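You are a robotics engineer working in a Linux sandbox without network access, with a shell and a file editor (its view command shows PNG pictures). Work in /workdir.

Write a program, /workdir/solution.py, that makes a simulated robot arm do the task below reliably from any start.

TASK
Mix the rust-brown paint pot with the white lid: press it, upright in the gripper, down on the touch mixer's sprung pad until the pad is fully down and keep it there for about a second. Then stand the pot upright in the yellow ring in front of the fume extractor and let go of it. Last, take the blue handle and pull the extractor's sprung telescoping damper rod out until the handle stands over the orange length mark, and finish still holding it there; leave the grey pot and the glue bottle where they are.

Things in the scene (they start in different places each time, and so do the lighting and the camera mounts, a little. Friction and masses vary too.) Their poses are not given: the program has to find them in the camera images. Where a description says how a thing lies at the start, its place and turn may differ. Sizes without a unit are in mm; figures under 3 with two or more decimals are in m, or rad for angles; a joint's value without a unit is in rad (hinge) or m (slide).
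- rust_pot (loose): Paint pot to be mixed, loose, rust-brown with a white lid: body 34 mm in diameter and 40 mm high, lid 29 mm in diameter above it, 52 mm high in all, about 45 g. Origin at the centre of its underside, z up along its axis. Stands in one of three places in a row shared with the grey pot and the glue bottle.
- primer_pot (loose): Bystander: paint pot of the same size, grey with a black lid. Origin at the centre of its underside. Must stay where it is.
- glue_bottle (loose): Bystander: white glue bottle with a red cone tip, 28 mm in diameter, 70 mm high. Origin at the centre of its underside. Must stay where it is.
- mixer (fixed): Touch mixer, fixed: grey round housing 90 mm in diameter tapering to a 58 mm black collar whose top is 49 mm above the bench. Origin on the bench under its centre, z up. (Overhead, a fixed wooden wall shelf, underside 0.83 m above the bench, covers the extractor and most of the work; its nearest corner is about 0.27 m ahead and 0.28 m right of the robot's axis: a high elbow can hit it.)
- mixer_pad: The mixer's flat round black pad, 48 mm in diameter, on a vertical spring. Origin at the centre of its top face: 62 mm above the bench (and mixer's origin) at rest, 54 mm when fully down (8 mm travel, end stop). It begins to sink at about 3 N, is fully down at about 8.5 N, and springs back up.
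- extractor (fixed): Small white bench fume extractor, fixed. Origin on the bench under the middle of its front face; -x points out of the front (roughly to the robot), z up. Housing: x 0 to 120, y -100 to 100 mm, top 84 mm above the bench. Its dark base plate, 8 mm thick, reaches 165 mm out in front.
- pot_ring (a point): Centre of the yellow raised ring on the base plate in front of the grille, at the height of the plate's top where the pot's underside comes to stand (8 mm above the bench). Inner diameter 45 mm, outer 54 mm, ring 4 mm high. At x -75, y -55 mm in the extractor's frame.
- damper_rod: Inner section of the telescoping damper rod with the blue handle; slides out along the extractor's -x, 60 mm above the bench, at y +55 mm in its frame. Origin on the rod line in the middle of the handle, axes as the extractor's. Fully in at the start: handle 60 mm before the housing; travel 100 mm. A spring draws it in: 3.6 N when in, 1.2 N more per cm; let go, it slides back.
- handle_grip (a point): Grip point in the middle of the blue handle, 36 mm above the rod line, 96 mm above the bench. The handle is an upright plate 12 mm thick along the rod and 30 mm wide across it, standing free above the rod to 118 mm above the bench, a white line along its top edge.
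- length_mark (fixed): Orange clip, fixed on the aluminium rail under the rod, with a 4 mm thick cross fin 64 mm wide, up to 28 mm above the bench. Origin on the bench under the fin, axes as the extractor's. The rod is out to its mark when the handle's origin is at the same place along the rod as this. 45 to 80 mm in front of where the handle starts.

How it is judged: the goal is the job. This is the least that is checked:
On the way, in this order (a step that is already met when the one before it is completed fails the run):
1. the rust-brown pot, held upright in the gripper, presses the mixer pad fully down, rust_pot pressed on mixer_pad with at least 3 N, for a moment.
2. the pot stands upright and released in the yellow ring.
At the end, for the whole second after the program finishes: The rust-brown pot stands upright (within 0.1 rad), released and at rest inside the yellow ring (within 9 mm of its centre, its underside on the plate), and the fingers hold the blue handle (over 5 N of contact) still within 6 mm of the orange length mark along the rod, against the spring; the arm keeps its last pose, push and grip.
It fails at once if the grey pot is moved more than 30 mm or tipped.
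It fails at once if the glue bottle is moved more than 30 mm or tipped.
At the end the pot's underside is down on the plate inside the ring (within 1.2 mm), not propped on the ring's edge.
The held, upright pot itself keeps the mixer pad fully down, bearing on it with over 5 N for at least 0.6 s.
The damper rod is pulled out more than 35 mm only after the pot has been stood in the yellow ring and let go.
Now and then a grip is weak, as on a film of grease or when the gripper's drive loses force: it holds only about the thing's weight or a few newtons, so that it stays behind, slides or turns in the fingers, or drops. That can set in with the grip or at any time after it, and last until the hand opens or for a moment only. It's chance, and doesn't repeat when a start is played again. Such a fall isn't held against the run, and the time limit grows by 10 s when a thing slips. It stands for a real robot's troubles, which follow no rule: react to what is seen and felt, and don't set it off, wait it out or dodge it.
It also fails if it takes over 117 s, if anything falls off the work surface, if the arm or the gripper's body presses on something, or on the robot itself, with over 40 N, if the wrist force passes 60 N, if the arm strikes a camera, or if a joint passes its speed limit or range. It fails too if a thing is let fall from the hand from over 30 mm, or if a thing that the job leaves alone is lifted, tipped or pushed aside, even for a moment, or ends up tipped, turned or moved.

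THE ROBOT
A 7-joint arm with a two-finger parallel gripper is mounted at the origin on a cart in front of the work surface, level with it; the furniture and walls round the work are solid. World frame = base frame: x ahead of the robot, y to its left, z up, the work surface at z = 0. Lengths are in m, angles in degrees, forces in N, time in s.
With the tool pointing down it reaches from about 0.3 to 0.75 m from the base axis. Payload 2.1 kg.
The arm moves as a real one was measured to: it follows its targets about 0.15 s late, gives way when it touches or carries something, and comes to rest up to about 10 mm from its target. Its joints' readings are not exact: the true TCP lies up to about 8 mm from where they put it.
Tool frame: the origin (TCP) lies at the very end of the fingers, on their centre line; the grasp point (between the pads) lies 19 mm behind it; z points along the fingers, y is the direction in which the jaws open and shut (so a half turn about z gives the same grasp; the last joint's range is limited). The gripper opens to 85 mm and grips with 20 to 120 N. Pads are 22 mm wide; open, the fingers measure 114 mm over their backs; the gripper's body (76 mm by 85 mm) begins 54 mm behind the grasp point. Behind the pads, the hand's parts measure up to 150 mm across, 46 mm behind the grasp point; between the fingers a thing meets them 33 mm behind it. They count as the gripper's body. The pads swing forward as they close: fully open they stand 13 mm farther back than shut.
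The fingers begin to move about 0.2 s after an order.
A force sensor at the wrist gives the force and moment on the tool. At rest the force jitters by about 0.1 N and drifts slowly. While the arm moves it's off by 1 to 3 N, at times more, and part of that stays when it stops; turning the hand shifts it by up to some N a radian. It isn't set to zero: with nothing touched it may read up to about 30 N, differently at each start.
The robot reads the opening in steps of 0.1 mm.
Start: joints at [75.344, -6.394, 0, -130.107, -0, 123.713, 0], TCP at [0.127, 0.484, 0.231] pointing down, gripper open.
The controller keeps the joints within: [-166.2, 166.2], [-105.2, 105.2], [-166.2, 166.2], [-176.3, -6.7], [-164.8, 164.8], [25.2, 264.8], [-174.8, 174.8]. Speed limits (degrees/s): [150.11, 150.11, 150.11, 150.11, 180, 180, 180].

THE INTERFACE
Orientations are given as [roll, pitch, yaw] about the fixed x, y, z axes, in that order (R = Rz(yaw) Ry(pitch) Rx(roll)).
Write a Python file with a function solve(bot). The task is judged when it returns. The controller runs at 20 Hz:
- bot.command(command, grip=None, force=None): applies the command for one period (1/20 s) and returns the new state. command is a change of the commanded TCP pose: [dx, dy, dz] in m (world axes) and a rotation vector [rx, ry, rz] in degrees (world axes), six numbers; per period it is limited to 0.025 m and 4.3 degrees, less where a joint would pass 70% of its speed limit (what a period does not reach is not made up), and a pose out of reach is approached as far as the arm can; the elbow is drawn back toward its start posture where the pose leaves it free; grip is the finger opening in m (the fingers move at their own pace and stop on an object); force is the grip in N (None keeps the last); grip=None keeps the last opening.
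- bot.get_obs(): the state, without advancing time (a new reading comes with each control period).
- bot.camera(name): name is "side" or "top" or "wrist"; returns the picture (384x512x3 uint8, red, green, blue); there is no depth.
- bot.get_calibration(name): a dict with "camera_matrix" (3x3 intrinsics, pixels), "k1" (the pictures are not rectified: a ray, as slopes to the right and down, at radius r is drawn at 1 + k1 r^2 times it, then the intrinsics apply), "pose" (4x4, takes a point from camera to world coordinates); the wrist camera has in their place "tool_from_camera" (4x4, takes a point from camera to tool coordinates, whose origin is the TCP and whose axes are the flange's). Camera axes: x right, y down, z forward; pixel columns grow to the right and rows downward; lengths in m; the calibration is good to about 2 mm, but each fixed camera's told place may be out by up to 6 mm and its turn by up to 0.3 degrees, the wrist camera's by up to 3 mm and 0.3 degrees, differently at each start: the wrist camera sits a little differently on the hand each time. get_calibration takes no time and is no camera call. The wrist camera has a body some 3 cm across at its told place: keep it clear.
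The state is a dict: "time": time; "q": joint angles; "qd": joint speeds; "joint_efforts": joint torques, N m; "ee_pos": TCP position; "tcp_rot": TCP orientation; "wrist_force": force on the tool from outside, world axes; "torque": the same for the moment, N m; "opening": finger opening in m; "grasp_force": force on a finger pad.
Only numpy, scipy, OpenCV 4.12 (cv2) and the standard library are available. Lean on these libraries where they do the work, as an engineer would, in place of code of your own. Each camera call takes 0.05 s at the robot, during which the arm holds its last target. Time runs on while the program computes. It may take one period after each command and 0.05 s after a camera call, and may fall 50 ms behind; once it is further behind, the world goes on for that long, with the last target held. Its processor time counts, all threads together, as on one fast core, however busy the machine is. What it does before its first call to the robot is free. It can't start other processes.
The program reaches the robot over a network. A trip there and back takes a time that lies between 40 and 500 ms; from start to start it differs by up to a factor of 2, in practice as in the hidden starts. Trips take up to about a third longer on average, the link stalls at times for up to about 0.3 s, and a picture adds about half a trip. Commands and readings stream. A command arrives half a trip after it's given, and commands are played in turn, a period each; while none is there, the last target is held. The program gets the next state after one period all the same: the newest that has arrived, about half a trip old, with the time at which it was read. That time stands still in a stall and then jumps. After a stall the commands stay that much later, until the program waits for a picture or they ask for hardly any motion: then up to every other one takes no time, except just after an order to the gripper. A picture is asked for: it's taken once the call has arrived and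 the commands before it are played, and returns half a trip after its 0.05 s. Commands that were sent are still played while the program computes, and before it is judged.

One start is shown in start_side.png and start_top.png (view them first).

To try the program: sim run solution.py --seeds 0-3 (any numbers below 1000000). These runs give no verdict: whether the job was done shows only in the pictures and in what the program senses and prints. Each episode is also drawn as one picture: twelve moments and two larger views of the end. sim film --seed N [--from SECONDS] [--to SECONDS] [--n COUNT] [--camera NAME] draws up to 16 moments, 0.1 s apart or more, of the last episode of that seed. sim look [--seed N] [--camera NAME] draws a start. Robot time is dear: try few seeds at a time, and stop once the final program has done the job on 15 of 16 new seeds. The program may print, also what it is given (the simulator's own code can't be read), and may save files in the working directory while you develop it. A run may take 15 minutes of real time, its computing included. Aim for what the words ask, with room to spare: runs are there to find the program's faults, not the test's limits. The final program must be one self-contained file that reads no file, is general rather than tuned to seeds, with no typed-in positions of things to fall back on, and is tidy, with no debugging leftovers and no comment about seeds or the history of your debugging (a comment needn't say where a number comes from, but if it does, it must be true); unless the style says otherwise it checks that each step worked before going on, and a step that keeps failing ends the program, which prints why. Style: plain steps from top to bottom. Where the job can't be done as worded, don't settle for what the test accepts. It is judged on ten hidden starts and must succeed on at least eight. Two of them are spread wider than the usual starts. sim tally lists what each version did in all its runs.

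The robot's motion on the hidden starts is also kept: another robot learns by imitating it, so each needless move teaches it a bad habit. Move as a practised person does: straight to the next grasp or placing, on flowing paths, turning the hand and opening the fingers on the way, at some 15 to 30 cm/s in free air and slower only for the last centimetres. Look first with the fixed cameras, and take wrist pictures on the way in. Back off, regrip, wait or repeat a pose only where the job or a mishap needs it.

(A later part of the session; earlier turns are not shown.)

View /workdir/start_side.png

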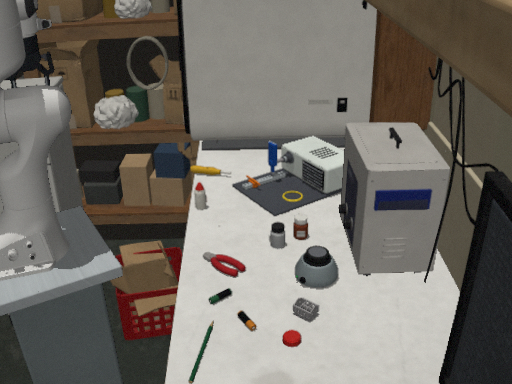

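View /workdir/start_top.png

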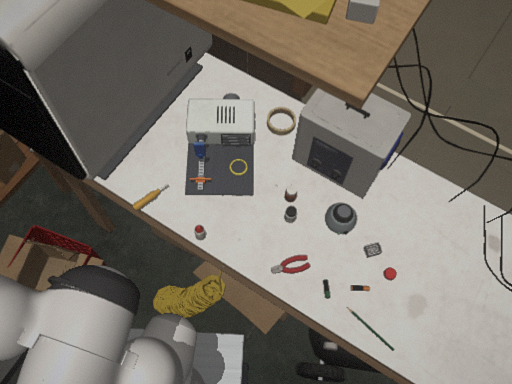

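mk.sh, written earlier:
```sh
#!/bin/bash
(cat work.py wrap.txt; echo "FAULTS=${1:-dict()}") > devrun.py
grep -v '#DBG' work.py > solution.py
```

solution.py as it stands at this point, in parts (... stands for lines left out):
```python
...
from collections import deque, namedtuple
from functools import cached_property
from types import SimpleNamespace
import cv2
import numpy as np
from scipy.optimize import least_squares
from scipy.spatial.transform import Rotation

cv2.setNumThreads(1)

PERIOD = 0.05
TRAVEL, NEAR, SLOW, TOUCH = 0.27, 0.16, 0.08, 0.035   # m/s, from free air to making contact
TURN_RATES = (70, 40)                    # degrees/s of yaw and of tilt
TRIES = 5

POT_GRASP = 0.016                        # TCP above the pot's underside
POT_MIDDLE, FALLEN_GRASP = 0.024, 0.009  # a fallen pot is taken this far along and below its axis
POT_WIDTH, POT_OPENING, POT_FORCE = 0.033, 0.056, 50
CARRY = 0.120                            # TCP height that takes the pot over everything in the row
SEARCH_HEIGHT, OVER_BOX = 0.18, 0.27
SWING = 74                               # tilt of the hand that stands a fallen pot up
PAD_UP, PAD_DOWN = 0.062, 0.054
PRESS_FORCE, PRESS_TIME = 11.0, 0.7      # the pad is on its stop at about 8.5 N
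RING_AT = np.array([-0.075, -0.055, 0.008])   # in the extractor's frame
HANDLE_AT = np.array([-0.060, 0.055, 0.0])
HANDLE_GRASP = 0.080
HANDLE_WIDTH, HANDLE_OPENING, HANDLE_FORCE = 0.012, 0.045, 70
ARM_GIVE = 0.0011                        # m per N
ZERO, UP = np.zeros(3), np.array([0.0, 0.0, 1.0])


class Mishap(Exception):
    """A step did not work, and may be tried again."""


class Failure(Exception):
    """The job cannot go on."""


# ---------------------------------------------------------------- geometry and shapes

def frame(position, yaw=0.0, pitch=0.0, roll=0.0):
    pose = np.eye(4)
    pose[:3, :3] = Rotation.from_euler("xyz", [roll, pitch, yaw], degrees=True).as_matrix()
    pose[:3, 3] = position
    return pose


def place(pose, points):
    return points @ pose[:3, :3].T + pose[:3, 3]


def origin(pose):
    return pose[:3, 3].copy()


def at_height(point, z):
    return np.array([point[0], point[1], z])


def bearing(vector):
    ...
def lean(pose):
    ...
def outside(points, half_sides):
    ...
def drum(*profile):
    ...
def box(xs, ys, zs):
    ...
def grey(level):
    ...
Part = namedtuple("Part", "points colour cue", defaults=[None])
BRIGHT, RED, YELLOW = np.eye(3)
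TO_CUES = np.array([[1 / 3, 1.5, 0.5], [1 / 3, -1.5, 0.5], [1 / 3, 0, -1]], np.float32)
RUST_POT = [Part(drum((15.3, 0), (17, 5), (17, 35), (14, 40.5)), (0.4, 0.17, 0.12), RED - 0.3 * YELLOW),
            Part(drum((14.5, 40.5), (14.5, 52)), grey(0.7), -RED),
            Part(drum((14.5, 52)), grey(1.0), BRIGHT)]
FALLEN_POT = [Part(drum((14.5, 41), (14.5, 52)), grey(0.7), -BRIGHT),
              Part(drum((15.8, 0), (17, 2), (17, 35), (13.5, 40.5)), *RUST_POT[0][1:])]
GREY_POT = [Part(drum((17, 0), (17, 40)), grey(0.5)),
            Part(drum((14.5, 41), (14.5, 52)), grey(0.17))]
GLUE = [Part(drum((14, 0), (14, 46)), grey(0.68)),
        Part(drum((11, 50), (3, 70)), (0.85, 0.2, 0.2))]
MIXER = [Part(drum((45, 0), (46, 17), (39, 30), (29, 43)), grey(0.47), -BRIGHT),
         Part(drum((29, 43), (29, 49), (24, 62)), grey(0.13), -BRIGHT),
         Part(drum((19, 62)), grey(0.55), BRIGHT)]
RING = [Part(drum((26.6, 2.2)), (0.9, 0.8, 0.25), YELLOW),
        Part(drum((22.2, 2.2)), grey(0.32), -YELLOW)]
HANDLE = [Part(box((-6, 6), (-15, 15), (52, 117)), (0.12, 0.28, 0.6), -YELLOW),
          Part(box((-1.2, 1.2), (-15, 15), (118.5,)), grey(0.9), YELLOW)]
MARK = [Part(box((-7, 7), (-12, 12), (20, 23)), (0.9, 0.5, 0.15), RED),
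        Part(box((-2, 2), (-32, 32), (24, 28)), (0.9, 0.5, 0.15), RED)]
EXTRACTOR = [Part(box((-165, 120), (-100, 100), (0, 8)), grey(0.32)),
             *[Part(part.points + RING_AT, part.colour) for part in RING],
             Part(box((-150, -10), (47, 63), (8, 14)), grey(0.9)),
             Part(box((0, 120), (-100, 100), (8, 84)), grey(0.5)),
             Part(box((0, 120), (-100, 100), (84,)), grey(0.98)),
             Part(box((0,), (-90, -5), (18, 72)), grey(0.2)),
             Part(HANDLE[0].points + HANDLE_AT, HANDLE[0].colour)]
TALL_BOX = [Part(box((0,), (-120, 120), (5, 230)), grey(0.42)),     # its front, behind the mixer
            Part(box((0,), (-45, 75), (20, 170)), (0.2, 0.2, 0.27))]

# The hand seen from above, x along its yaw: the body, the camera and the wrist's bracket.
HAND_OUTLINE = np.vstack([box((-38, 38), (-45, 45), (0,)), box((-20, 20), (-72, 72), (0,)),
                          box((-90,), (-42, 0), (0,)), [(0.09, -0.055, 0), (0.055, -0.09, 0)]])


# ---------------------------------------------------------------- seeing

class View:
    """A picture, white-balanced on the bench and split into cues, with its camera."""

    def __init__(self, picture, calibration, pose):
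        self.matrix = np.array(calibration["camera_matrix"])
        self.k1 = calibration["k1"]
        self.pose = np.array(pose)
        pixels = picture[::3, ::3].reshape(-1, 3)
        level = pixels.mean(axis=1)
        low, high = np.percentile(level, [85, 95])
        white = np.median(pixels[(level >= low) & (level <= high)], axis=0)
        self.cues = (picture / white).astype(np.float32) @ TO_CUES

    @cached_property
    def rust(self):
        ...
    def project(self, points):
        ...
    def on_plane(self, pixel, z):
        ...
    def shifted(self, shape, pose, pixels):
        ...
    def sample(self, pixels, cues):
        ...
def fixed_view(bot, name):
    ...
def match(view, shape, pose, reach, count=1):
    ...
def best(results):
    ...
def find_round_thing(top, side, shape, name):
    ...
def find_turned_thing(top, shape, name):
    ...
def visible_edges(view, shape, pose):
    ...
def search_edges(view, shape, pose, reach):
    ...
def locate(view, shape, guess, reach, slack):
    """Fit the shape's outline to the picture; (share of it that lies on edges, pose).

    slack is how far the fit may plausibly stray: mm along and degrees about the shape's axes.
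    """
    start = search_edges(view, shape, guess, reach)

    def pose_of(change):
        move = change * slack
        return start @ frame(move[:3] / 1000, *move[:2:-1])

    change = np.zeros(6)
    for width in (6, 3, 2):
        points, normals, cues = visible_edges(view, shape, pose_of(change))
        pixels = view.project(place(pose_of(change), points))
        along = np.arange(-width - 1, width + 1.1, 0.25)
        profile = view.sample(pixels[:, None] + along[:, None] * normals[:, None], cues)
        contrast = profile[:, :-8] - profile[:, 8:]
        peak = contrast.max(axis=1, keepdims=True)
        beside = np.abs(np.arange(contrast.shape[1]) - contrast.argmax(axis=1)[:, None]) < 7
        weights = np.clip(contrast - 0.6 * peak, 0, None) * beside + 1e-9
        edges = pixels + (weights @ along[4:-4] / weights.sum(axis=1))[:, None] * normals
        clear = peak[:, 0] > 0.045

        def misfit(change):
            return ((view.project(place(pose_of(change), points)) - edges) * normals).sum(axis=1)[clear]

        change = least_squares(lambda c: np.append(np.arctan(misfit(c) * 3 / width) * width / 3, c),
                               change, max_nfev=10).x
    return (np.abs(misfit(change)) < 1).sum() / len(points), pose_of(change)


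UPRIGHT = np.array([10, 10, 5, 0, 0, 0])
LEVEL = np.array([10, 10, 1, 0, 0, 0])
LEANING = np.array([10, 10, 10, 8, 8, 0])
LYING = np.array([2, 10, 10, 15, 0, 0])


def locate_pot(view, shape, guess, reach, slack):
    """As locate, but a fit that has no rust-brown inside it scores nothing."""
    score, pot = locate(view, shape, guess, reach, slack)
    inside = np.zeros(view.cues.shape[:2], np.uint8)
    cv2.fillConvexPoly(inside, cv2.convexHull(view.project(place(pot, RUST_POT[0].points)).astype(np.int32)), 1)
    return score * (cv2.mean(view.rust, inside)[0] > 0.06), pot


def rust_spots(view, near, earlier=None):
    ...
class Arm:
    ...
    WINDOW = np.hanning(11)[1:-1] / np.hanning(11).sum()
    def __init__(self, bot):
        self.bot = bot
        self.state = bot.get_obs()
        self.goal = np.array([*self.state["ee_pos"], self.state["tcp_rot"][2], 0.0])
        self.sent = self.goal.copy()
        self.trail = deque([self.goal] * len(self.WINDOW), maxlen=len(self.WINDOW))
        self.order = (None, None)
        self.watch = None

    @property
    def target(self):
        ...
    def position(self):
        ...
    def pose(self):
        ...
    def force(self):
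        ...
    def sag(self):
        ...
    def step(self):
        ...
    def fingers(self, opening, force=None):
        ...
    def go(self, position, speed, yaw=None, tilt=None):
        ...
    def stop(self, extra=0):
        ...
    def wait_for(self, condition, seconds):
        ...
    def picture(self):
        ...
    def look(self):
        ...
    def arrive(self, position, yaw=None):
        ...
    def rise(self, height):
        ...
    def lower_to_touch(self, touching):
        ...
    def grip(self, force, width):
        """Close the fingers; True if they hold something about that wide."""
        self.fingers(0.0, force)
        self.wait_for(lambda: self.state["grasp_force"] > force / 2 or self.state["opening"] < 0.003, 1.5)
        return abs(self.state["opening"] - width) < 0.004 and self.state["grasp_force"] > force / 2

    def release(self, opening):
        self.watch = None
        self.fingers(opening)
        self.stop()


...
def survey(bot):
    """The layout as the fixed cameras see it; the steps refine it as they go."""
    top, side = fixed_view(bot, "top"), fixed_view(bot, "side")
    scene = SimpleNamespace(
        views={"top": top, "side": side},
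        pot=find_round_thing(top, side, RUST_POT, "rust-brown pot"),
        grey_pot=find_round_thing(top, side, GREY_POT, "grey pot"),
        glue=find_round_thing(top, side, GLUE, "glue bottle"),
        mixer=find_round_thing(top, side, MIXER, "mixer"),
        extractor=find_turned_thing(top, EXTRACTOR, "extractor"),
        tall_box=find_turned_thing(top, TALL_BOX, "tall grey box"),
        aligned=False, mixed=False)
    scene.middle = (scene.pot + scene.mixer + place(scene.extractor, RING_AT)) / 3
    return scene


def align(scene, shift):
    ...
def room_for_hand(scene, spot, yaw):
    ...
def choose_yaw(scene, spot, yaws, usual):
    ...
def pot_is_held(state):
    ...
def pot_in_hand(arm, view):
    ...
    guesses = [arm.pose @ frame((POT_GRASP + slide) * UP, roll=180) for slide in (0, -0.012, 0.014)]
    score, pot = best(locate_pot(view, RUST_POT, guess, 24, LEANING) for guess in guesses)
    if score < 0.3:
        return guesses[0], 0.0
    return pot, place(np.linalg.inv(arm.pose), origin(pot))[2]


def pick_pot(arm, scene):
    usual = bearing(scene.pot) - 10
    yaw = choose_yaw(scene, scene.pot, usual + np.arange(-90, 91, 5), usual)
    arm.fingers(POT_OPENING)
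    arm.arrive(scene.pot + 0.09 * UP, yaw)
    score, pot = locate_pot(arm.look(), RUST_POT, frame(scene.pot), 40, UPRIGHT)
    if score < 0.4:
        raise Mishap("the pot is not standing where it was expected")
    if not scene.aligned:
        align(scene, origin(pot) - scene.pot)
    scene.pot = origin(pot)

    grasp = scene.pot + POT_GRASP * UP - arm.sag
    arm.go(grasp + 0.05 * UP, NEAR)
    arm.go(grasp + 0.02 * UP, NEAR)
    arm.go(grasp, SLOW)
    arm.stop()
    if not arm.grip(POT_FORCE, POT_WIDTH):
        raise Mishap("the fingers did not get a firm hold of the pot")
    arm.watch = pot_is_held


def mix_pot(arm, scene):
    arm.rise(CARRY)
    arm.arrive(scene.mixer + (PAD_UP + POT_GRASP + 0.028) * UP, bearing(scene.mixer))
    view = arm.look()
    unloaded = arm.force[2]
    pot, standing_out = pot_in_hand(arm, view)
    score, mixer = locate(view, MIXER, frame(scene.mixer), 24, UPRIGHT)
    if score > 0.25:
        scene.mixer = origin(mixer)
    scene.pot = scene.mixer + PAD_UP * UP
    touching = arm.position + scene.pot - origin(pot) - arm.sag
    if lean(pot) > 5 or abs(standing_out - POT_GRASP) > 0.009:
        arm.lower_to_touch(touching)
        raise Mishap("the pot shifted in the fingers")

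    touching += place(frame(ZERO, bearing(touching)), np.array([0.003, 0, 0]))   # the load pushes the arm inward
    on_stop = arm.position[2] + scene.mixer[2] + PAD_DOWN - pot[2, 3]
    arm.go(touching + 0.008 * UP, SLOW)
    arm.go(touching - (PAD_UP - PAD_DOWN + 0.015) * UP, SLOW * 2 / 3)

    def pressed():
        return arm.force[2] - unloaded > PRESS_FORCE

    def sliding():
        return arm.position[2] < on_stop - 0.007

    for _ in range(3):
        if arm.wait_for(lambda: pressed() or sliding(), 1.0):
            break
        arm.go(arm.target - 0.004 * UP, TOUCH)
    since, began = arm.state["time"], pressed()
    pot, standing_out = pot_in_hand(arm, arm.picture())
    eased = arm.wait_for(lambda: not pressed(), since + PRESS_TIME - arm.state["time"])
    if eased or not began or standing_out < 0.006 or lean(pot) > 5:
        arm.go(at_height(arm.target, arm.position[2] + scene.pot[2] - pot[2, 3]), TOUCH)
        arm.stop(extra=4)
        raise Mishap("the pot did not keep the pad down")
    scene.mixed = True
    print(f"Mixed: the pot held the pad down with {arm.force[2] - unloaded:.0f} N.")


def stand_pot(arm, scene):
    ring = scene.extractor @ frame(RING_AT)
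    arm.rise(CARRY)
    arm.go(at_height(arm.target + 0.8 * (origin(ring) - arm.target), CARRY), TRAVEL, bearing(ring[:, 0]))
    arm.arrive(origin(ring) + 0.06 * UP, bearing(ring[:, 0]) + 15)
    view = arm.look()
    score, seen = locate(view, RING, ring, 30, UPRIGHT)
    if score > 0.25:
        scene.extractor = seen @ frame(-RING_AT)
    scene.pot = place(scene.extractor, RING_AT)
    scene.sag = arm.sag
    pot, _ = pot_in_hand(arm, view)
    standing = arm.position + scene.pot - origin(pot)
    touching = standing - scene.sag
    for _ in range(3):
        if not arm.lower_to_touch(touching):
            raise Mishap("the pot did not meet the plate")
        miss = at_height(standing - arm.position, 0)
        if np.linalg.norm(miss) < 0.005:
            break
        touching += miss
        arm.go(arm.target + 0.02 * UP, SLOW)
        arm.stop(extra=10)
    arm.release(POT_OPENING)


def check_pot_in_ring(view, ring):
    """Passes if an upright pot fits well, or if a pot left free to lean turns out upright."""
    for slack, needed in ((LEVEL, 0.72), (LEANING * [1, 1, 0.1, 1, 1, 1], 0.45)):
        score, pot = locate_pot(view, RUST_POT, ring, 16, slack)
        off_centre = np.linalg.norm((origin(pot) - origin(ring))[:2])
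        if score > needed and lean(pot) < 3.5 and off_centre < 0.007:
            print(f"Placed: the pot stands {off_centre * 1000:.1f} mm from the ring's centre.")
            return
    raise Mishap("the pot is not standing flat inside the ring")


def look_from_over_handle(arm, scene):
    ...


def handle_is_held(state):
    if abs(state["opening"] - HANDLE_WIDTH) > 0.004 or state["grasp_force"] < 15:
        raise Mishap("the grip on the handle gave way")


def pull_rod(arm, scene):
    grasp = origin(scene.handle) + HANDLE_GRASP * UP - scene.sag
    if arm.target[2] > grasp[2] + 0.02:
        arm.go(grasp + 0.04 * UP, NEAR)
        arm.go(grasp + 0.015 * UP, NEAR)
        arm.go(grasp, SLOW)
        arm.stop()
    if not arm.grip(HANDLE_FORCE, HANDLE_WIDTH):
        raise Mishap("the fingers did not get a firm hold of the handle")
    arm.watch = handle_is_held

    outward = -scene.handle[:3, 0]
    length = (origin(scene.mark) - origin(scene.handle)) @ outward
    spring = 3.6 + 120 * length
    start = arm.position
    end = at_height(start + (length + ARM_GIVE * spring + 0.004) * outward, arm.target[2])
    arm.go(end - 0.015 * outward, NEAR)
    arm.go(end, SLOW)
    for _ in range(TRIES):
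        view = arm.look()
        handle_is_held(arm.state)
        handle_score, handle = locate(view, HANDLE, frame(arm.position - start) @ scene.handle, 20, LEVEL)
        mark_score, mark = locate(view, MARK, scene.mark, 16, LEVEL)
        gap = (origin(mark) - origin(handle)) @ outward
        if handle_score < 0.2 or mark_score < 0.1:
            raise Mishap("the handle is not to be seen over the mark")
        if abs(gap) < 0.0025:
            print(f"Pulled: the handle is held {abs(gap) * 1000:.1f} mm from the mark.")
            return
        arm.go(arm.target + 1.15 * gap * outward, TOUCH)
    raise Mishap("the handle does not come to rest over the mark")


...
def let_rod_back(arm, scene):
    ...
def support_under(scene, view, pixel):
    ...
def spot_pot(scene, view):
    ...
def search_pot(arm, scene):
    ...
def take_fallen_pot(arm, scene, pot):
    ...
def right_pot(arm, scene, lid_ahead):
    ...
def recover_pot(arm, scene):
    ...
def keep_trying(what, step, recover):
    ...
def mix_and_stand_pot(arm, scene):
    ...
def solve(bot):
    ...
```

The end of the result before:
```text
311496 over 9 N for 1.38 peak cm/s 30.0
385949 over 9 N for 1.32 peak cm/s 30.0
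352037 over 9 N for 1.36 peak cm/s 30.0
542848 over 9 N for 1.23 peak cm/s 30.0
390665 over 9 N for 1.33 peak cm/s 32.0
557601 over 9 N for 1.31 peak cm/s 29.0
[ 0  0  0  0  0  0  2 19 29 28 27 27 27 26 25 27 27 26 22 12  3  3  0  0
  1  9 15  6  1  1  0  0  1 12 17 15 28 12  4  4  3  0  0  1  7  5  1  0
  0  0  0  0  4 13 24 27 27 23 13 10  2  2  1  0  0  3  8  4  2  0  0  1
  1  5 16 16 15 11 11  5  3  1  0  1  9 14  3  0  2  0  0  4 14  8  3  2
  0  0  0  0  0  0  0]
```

```bash
cd /workdir; cat > edit.py <<'E'
s=open('work.py').read()
def rep(a,b):
    global s
    assert s.count(a)==1,a
    s=s.replace(a,b)
def cut(a,b,new):
    global s
    i=s.index(a); j=s.index(b,i); s=s[:i]+new+s[j:]
cut("PERIOD = 0.05","class Mishap",'''ZERO, UP = np.zeros(3), np.array([0.0, 0.0, 1.0])

PERIOD = 0.05
TRAVEL, NEAR, SLOW, TOUCH = 0.27, 0.16, 0.08, 0.035   # m/s, from free air to making contact
TURN_RATES = (70, 40)                         # degrees/s of yaw and of tilt
ARM_GIVE = 0.0011                             # m per N
TRIES = 5

POT_WIDTH, POT_OPENING, POT_FORCE = 0.033, 0.056, 50
POT_GRASP = 0.016                             # TCP above the pot's underside
CARRY = 0.120                                 # TCP height that takes the pot over the others
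PAD_UP, PAD_DOWN = 0.062, 0.054
PRESS_FORCE = 11.0                            # the pad is on its stop at about 8.5 N
PRESS_TIME = 0.7                              # as felt; the arm's delay makes it over a second

RING_AT = np.array([-0.075, -0.055, 0.008])   # in the extractor's frame
HANDLE_AT = np.array([-0.060, 0.055, 0.0])
HANDLE_WIDTH, HANDLE_OPENING, HANDLE_FORCE = 0.012, 0.045, 70
HANDLE_GRASP = 0.080                          # TCP above the bench
ROD_PRELOAD, ROD_RATE = 3.6, 120              # N, N per m

SEARCH_HEIGHT, OVER_BOX = 0.18, 0.27
POT_MIDDLE, FALLEN_GRASP = 0.024, 0.009       # TCP along and below a fallen pot's axis
SWING = 74                                    # tilt of the hand that stands a fallen pot up


''')
rep("spring = 3.6 + 120 * length","spring = ROD_PRELOAD + ROD_RATE * length")
cut("UPRIGHT = np.array","def locate_pot","")
rep('''# ---------------------------------------------------------------- seeing
''','''# ---------------------------------------------------------------- seeing

# How far a fit may plausibly stray: mm along and degrees about the shape's own x, y, z.
UPRIGHT = np.array([10, 10, 5, 0, 0, 0])
LEVEL = np.array([10, 10, 1, 0, 0, 0])
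LEANING = np.array([10, 10, 10, 8, 8, 0])
PROPPED = np.array([10, 10, 1, 8, 8, 0])
LYING = np.array([2, 10, 10, 15, 0, 0])

''')
rep("LEANING * [1, 1, 0.1, 1, 1, 1]","PROPPED")
cut('''    """Fit the shape's outline to the picture;''',"    start = search_edges",'''    """Fit the shape's outline to the picture; (share of it that lies on edges, pose)."""
''')
rep('''        move = change * slack
        return start @ frame(move[:3] / 1000, *move[:2:-1])''','''        x, y, z, roll, pitch, yaw = change * slack
        return start @ frame(np.array([x, y, z]) / 1000, yaw, pitch, roll)''')
rep("< 0.003, 1.5)","< 0.003, 2.0)")
rep("SLOW * 2 / 3)\n","SLOW * 2 / 3)\n    arm.stop()\n")
rep("        aligned=False, mixed=False)","        handle=None, mark=None, sag=None, aligned=False, mixed=False)")
rep("    touching += place(frame(ZERO, bearing(touching)), np.array([0.003, 0, 0]))   # the load pushes the arm inward\n","    touching += 0.003 * frame(ZERO, bearing(touching))[:3, 0]   # the load pushes the arm inward\n")
rep("def pick_pot(arm, scene):\n",'def pick_pot(arm, scene):\n    """Take the standing pot by its body, from above."""\n')
rep("def mix_pot(arm, scene):\n",'def mix_pot(arm, scene):\n    """Press the pad down with the pot; a picture during the press shows whether the pot has slid."""\n')
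rep("def stand_pot(arm, scene):\n",'def stand_pot(arm, scene):\n    """Lower the pot into the ring until the plate is felt, and let go."""\n')
rep("def pull_rod(arm, scene):\n",'def pull_rod(arm, scene):\n    """Grip the handle with a finger behind it, and pull until it is seen over the mark."""\n')
rep("        self.watch = None\n\n    @property","        self.watch = None   # given each new state; raises a Mishap when the grip is lost\n\n    @property")
open('work.py','w').write(s)
E
python3 edit.py; ./mk.sh; python3 -m pyflakes solution.py 2>&1 | head; wc -l solution.py; sim run solution.py --seeds 100-107
```

```text
811 solution.py
seed 100: ran (25.16 s, 0.97 s of it while the program computed)
  peaks (forces smoothed over 0.04 s; joint_speed as a share of its limit): {'wrist_N': 22.46, 'joint_speed': 0.32}
  printed:
    Mixed: the pot held the pad down with 21 N.
    Placed: the pot stands 1.2 mm from the ring's centre.
    Pulled: the handle is held 0.5 mm from the mark.
seed 101: ran (25.89 s, 1.19 s of it while the program computed)
  peaks (forces smoothed over 0.04 s; joint_speed as a share of its limit): {'wrist_N': 23.09, 'joint_speed': 0.32}
  printed:
    Mixed: the pot held the pad down with 22 N.
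    Placed: the pot stands 0.8 mm from the ring's centre.
    Pulled: the handle is held 0.5 mm from the mark.
seed 102: ran (25.57 s, 1.14 s of it while the program computed)
  peaks (forces smoothed over 0.04 s; joint_speed as a share of its limit): {'wrist_N': 21.56, 'joint_speed': 0.32}
  printed:
    Mixed: the pot held the pad down with 20 N.
    Placed: the pot stands 1.8 mm from the ring's centre.
    Pulled: the handle is held 0.6 mm from the mark.
seed 103: ran (26.85 s, 0.94 s of it while the program computed)
  peaks (forces smoothed over 0.04 s; joint_speed as a share of its limit): {'wrist_N': 22.11, 'joint_speed': 0.33}
  printed:
    Mixed: the pot held the pad down with 21 N.
    Placed: the pot stands 0.9 mm from the ring's centre.
    Pulled: the handle is held 0.4 mm from the mark.
seed 104: ran (25.47 s, 0.78 s of it while the program computed)
  peaks (forces smoothed over 0.04 s; joint_speed as a share of its limit): {'wrist_N': 22.67, 'joint_speed': 0.33}
  printed:
    Mixed: the pot held the pad down with 21 N.
    Placed: the pot stands 0.9 mm from the ring's centre.
    Pulled: the handle is held 0.8 mm from the mark.
seed 105: ran (24.92 s, 0.65 s of it while the program computed)
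  peaks (forces smoothed over 0.04 s; joint_speed as a share of its limit): {'wrist_N': 18.71, 'joint_speed': 0.32}
  printed:
    Mixed: the pot held the pad down with 18 N.
    Placed: the pot stands 1.0 mm from the ring's centre.
    Pulled: the handle is held 0.4 mm from the mark.
seed 106: ran (26.47 s, 1.36 s of it while the program computed)
  peaks (forces smoothed over 0.04 s; joint_speed as a share of its limit): {'wrist_N': 20.62, 'joint_speed': 0.41}
  printed:
    Mixed: the pot held the pad down with 20 N.
    Placed: the pot stands 1.7 mm from the ring's centre.
    Pulled: the handle is held 0.2 mm from the mark.
seed 107: ran (24.99 s, 0.88 s of it while the program computed)
  peaks (forces smoothed over 0.04 s; joint_speed as a share of its limit): {'wrist_N': 21.19, 'joint_speed': 0.34}
  printed:
    Mixed: the pot held the pad down with 19 N.
    Placed: the pot stands 0.9 mm from the ring's centre.
    Pulled: the handle is held 0.3 mm from the mark.
seed 100 drawn, picture: /workdir/pics/film_47_100.png
seed 101 drawn, picture: /workdir/pics/film_47_101.png
seed 102 drawn, picture: /workdir/pics/film_47_102.png
seed 103 drawn, picture: /workdir/pics/film_47_103.png
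seed 104 drawn, picture: /workdir/pics/film_47_104.png
seed 105 drawn, picture: /workdir/pics/film_47_105.png
seed 106 drawn, picture: /workdir/pics/film_47_106.png
seed 107 drawn, picture: /workdir/pics/film_47_107.png
8 run
```

```bash
cd /workdir; sim run solution.py --seeds 108-115 | grep -v drawn; sim tally; python3 - <<'E'
import cv2,glob,numpy as np
ims=[]
for s in range(100,116):
    im=cv2.imread(glob.glob(f'pics/film_*_{s}.png')[0]); ims.append(np.hstack([cv2.resize(im[675:,:600],(330,248)),cv2.resize(im[790:1060,790:1080],(266,248))]))
ims+= [ims[0]*0]*2
cv2.imwrite('a.png',np.vstack([np.hstack(ims[i:i+3]) for i in range(0,18,3)]))
E
```

View /workdir/a.png

```text
seed 108: ran (26.62 s, 1.06 s of it while the program computed)
  peaks (forces smoothed over 0.04 s; joint_speed as a share of its limit): {'wrist_N': 22.84, 'joint_speed': 0.33}
  printed:
    Mixed: the pot held the pad down with 21 N.
    Placed: the pot stands 1.6 mm from the ring's centre.
    Pulled: the handle is held 0.5 mm from the mark.
seed 109: ran (26.7 s, 1.02 s of it while the program computed)
  peaks (forces smoothed over 0.04 s; joint_speed as a share of its limit): {'wrist_N': 20.73, 'joint_speed': 0.32}
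  printed:
    Mixed: the pot held the pad down with 20 N.
    Placed: the pot stands 0.9 mm from the ring's centre.
    Pulled: the handle is held 1.0 mm from the mark.
seed 110: ran (26.29 s, 1.08 s of it while the program computed)
  peaks (forces smoothed over 0.04 s; joint_speed as a share of its limit): {'wrist_N': 23.37, 'joint_speed': 0.32}
  printed:
    Mixed: the pot held the pad down with 22 N.
    Placed: the pot stands 0.8 mm from the ring's centre.
    Pulled: the handle is held 0.8 mm from the mark.
seed 111: ran (24.77 s, 0.94 s of it while the program computed)
  peaks (forces smoothed over 0.04 s; joint_speed as a share of its limit): {'wrist_N': 18.32, 'joint_speed': 0.32}
  printed:
    Mixed: the pot held the pad down with 18 N.
    Placed: the pot stands 0.3 mm from the ring's centre.
    Pulled: the handle is held 0.2 mm from the mark.
seed 112: ran (27.51 s, 0.77 s of it while the program computed)
  peaks (forces smoothed over 0.04 s; joint_speed as a share of its limit): {'wrist_N': 13.86, 'joint_speed': 0.43}
  printed:
    Mixed: the pot held the pad down with 13 N.
    Placed: the pot stands 1.0 mm from the ring's centre.
    Pulled: the handle is held 0.1 mm from the mark.
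seed 113: ran (25.61 s, 0.97 s of it while the program computed)
  peaks (forces smoothed over 0.04 s; joint_speed as a share of its limit): {'wrist_N': 20.99, 'joint_speed': 0.33}
  printed:
    Mixed: the pot held the pad down with 20 N.
    Placed: the pot stands 1.6 mm from the ring's centre.
    Pulled: the handle is held 0.7 mm from the mark.
seed 114: ran (33.86 s, 1.88 s of it while the program computed)
  peaks (forces smoothed over 0.04 s; joint_speed as a share of its limit): {'wrist_N': 16.01, 'joint_speed': 0.33}
  printed:
    Mishap: the pot slipped out of the fingers.
    Mixed: the pot held the pad down with 15 N.
    Placed: the pot stands 1.2 mm from the ring's centre.
    Pulled: the handle is held 0.6 mm from the mark.
seed 115: ran (26.67 s, 0.82 s of it while the program computed)
  peaks (forces smoothed over 0.04 s; joint_speed as a share of its limit): {'wrist_N': 22.4, 'joint_speed': 0.33}
  printed:
    Mixed: the pot held the pad down with 22 N.
    Placed: the pot stands 0.7 mm from the ring's centre.
    Pulled: the handle is held 0.6 mm from the mark.
8 run
version 1, probe.py: 12 runs, on seeds 0-11; peak wrist force 0 N, highest fall 0 mm, largest shift of a thing to be left alone 0 mm
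version 2, explore.py: 2 runs, on seeds 9-10; peak wrist force 21 N, highest fall 0 mm, largest shift of a thing to be left alone 0 mm
version 3, devrun.py: 4 runs, on seeds 0-3; peak wrist force 24 N, highest fall 0 mm, largest shift of a thing to be left alone 0 mm
version 4, devrun.py: 5 runs, on seeds 4-8; peak wrist force 24 N, highest fall 0 mm, largest shift of a thing to be left alone 0 mm
version 5, devrun.py: 4 runs, on seeds 4,9-11; peak wrist force 41 N, highest fall 50 mm, largest shift of a thing to be left alone 6 mm
version 6, lay.py: 2 runs, on seeds 6,9; peak wrist force 5 N, highest fall 2 mm, largest shift of a thing to be left alone 0 mm
version 7, devrun.py: 4 runs, on seeds 4,6-7,9; peak wrist force 24 N, highest fall 86 mm, largest shift of a thing to be left alone 0 mm
version 8, devrun.py: 6 runs, on seeds 20-25; peak wrist force 23 N, highest fall 0 mm, largest shift of a thing to be left alone 0 mm
version 9, solution.py as it stands: 16 runs, on seeds 100-115; peak wrist force 23 N, highest fall 0 mm, largest shift of a thing to be left alone 0 mm
```

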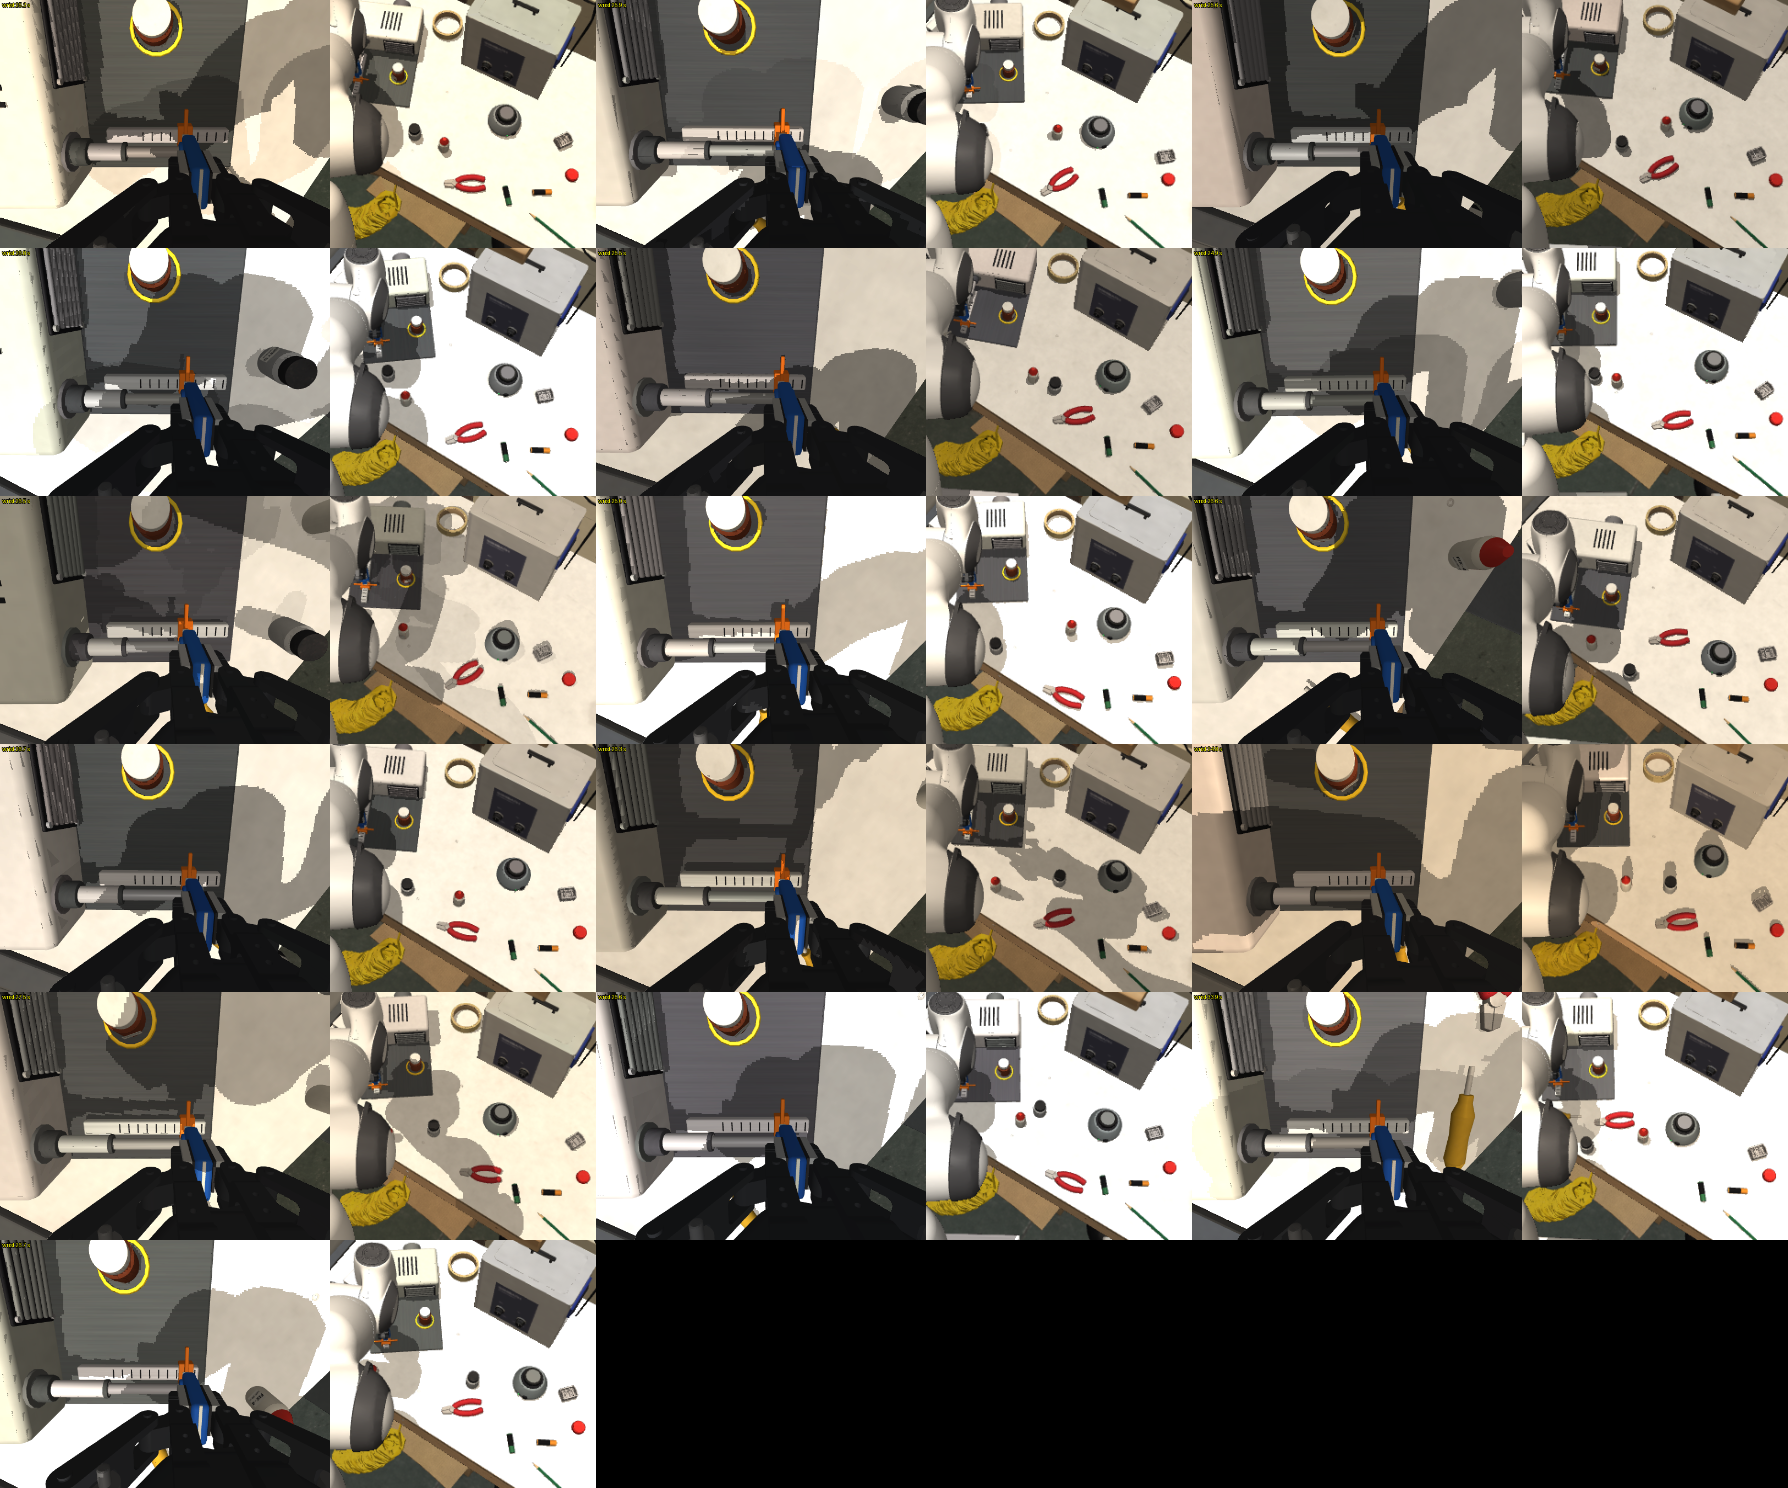

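```bash
cd /workdir; sim film --seed 114 --from 6.5 --to 12 --n 12 --camera wrist; sim film --seed 112 --from 9.5 --to 15 --n 12 --camera wrist; grep -n -i 'dbg\|seed\|print(' solution.py; python3 -c "
import cv2,glob,numpy as np
cv2.imwrite('a.png',np.vstack([cv2.imread(sorted(glob.glob(f'pics/part_*_{s}.png'))[-1]) for s in (114,112)]))"
```

View /workdir/a.png

```text
picture: /workdir/pics/part_1_114.png
picture: /workdir/pics/part_2_112.png
568:    print(f"Mixed: the pot held the pad down with {arm.force[2] - unloaded:.0f} N.")
604:            print(f"Placed: the pot stands {off_centre * 1000:.1f} mm from the ring's centre.")
662:            print(f"Pulled: the handle is held {abs(gap) * 1000:.1f} mm from the mark.")
791:            print(f"Mishap: {mishap}.")
811:        print(f"Stopped: {failure}.")
```

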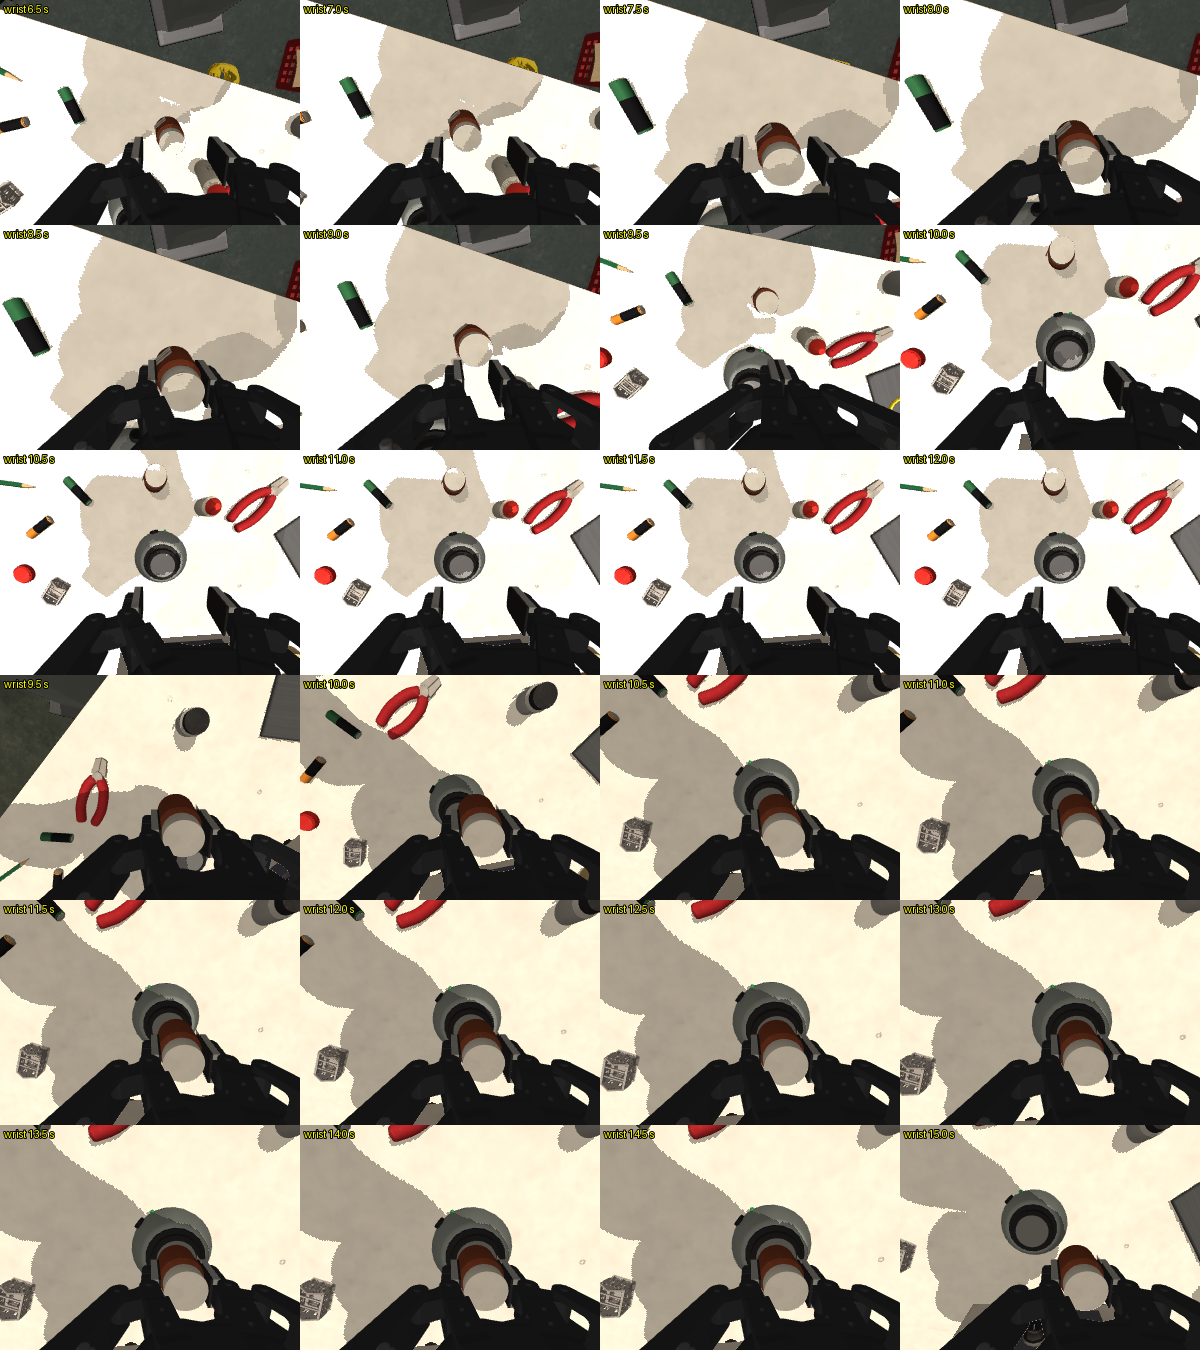

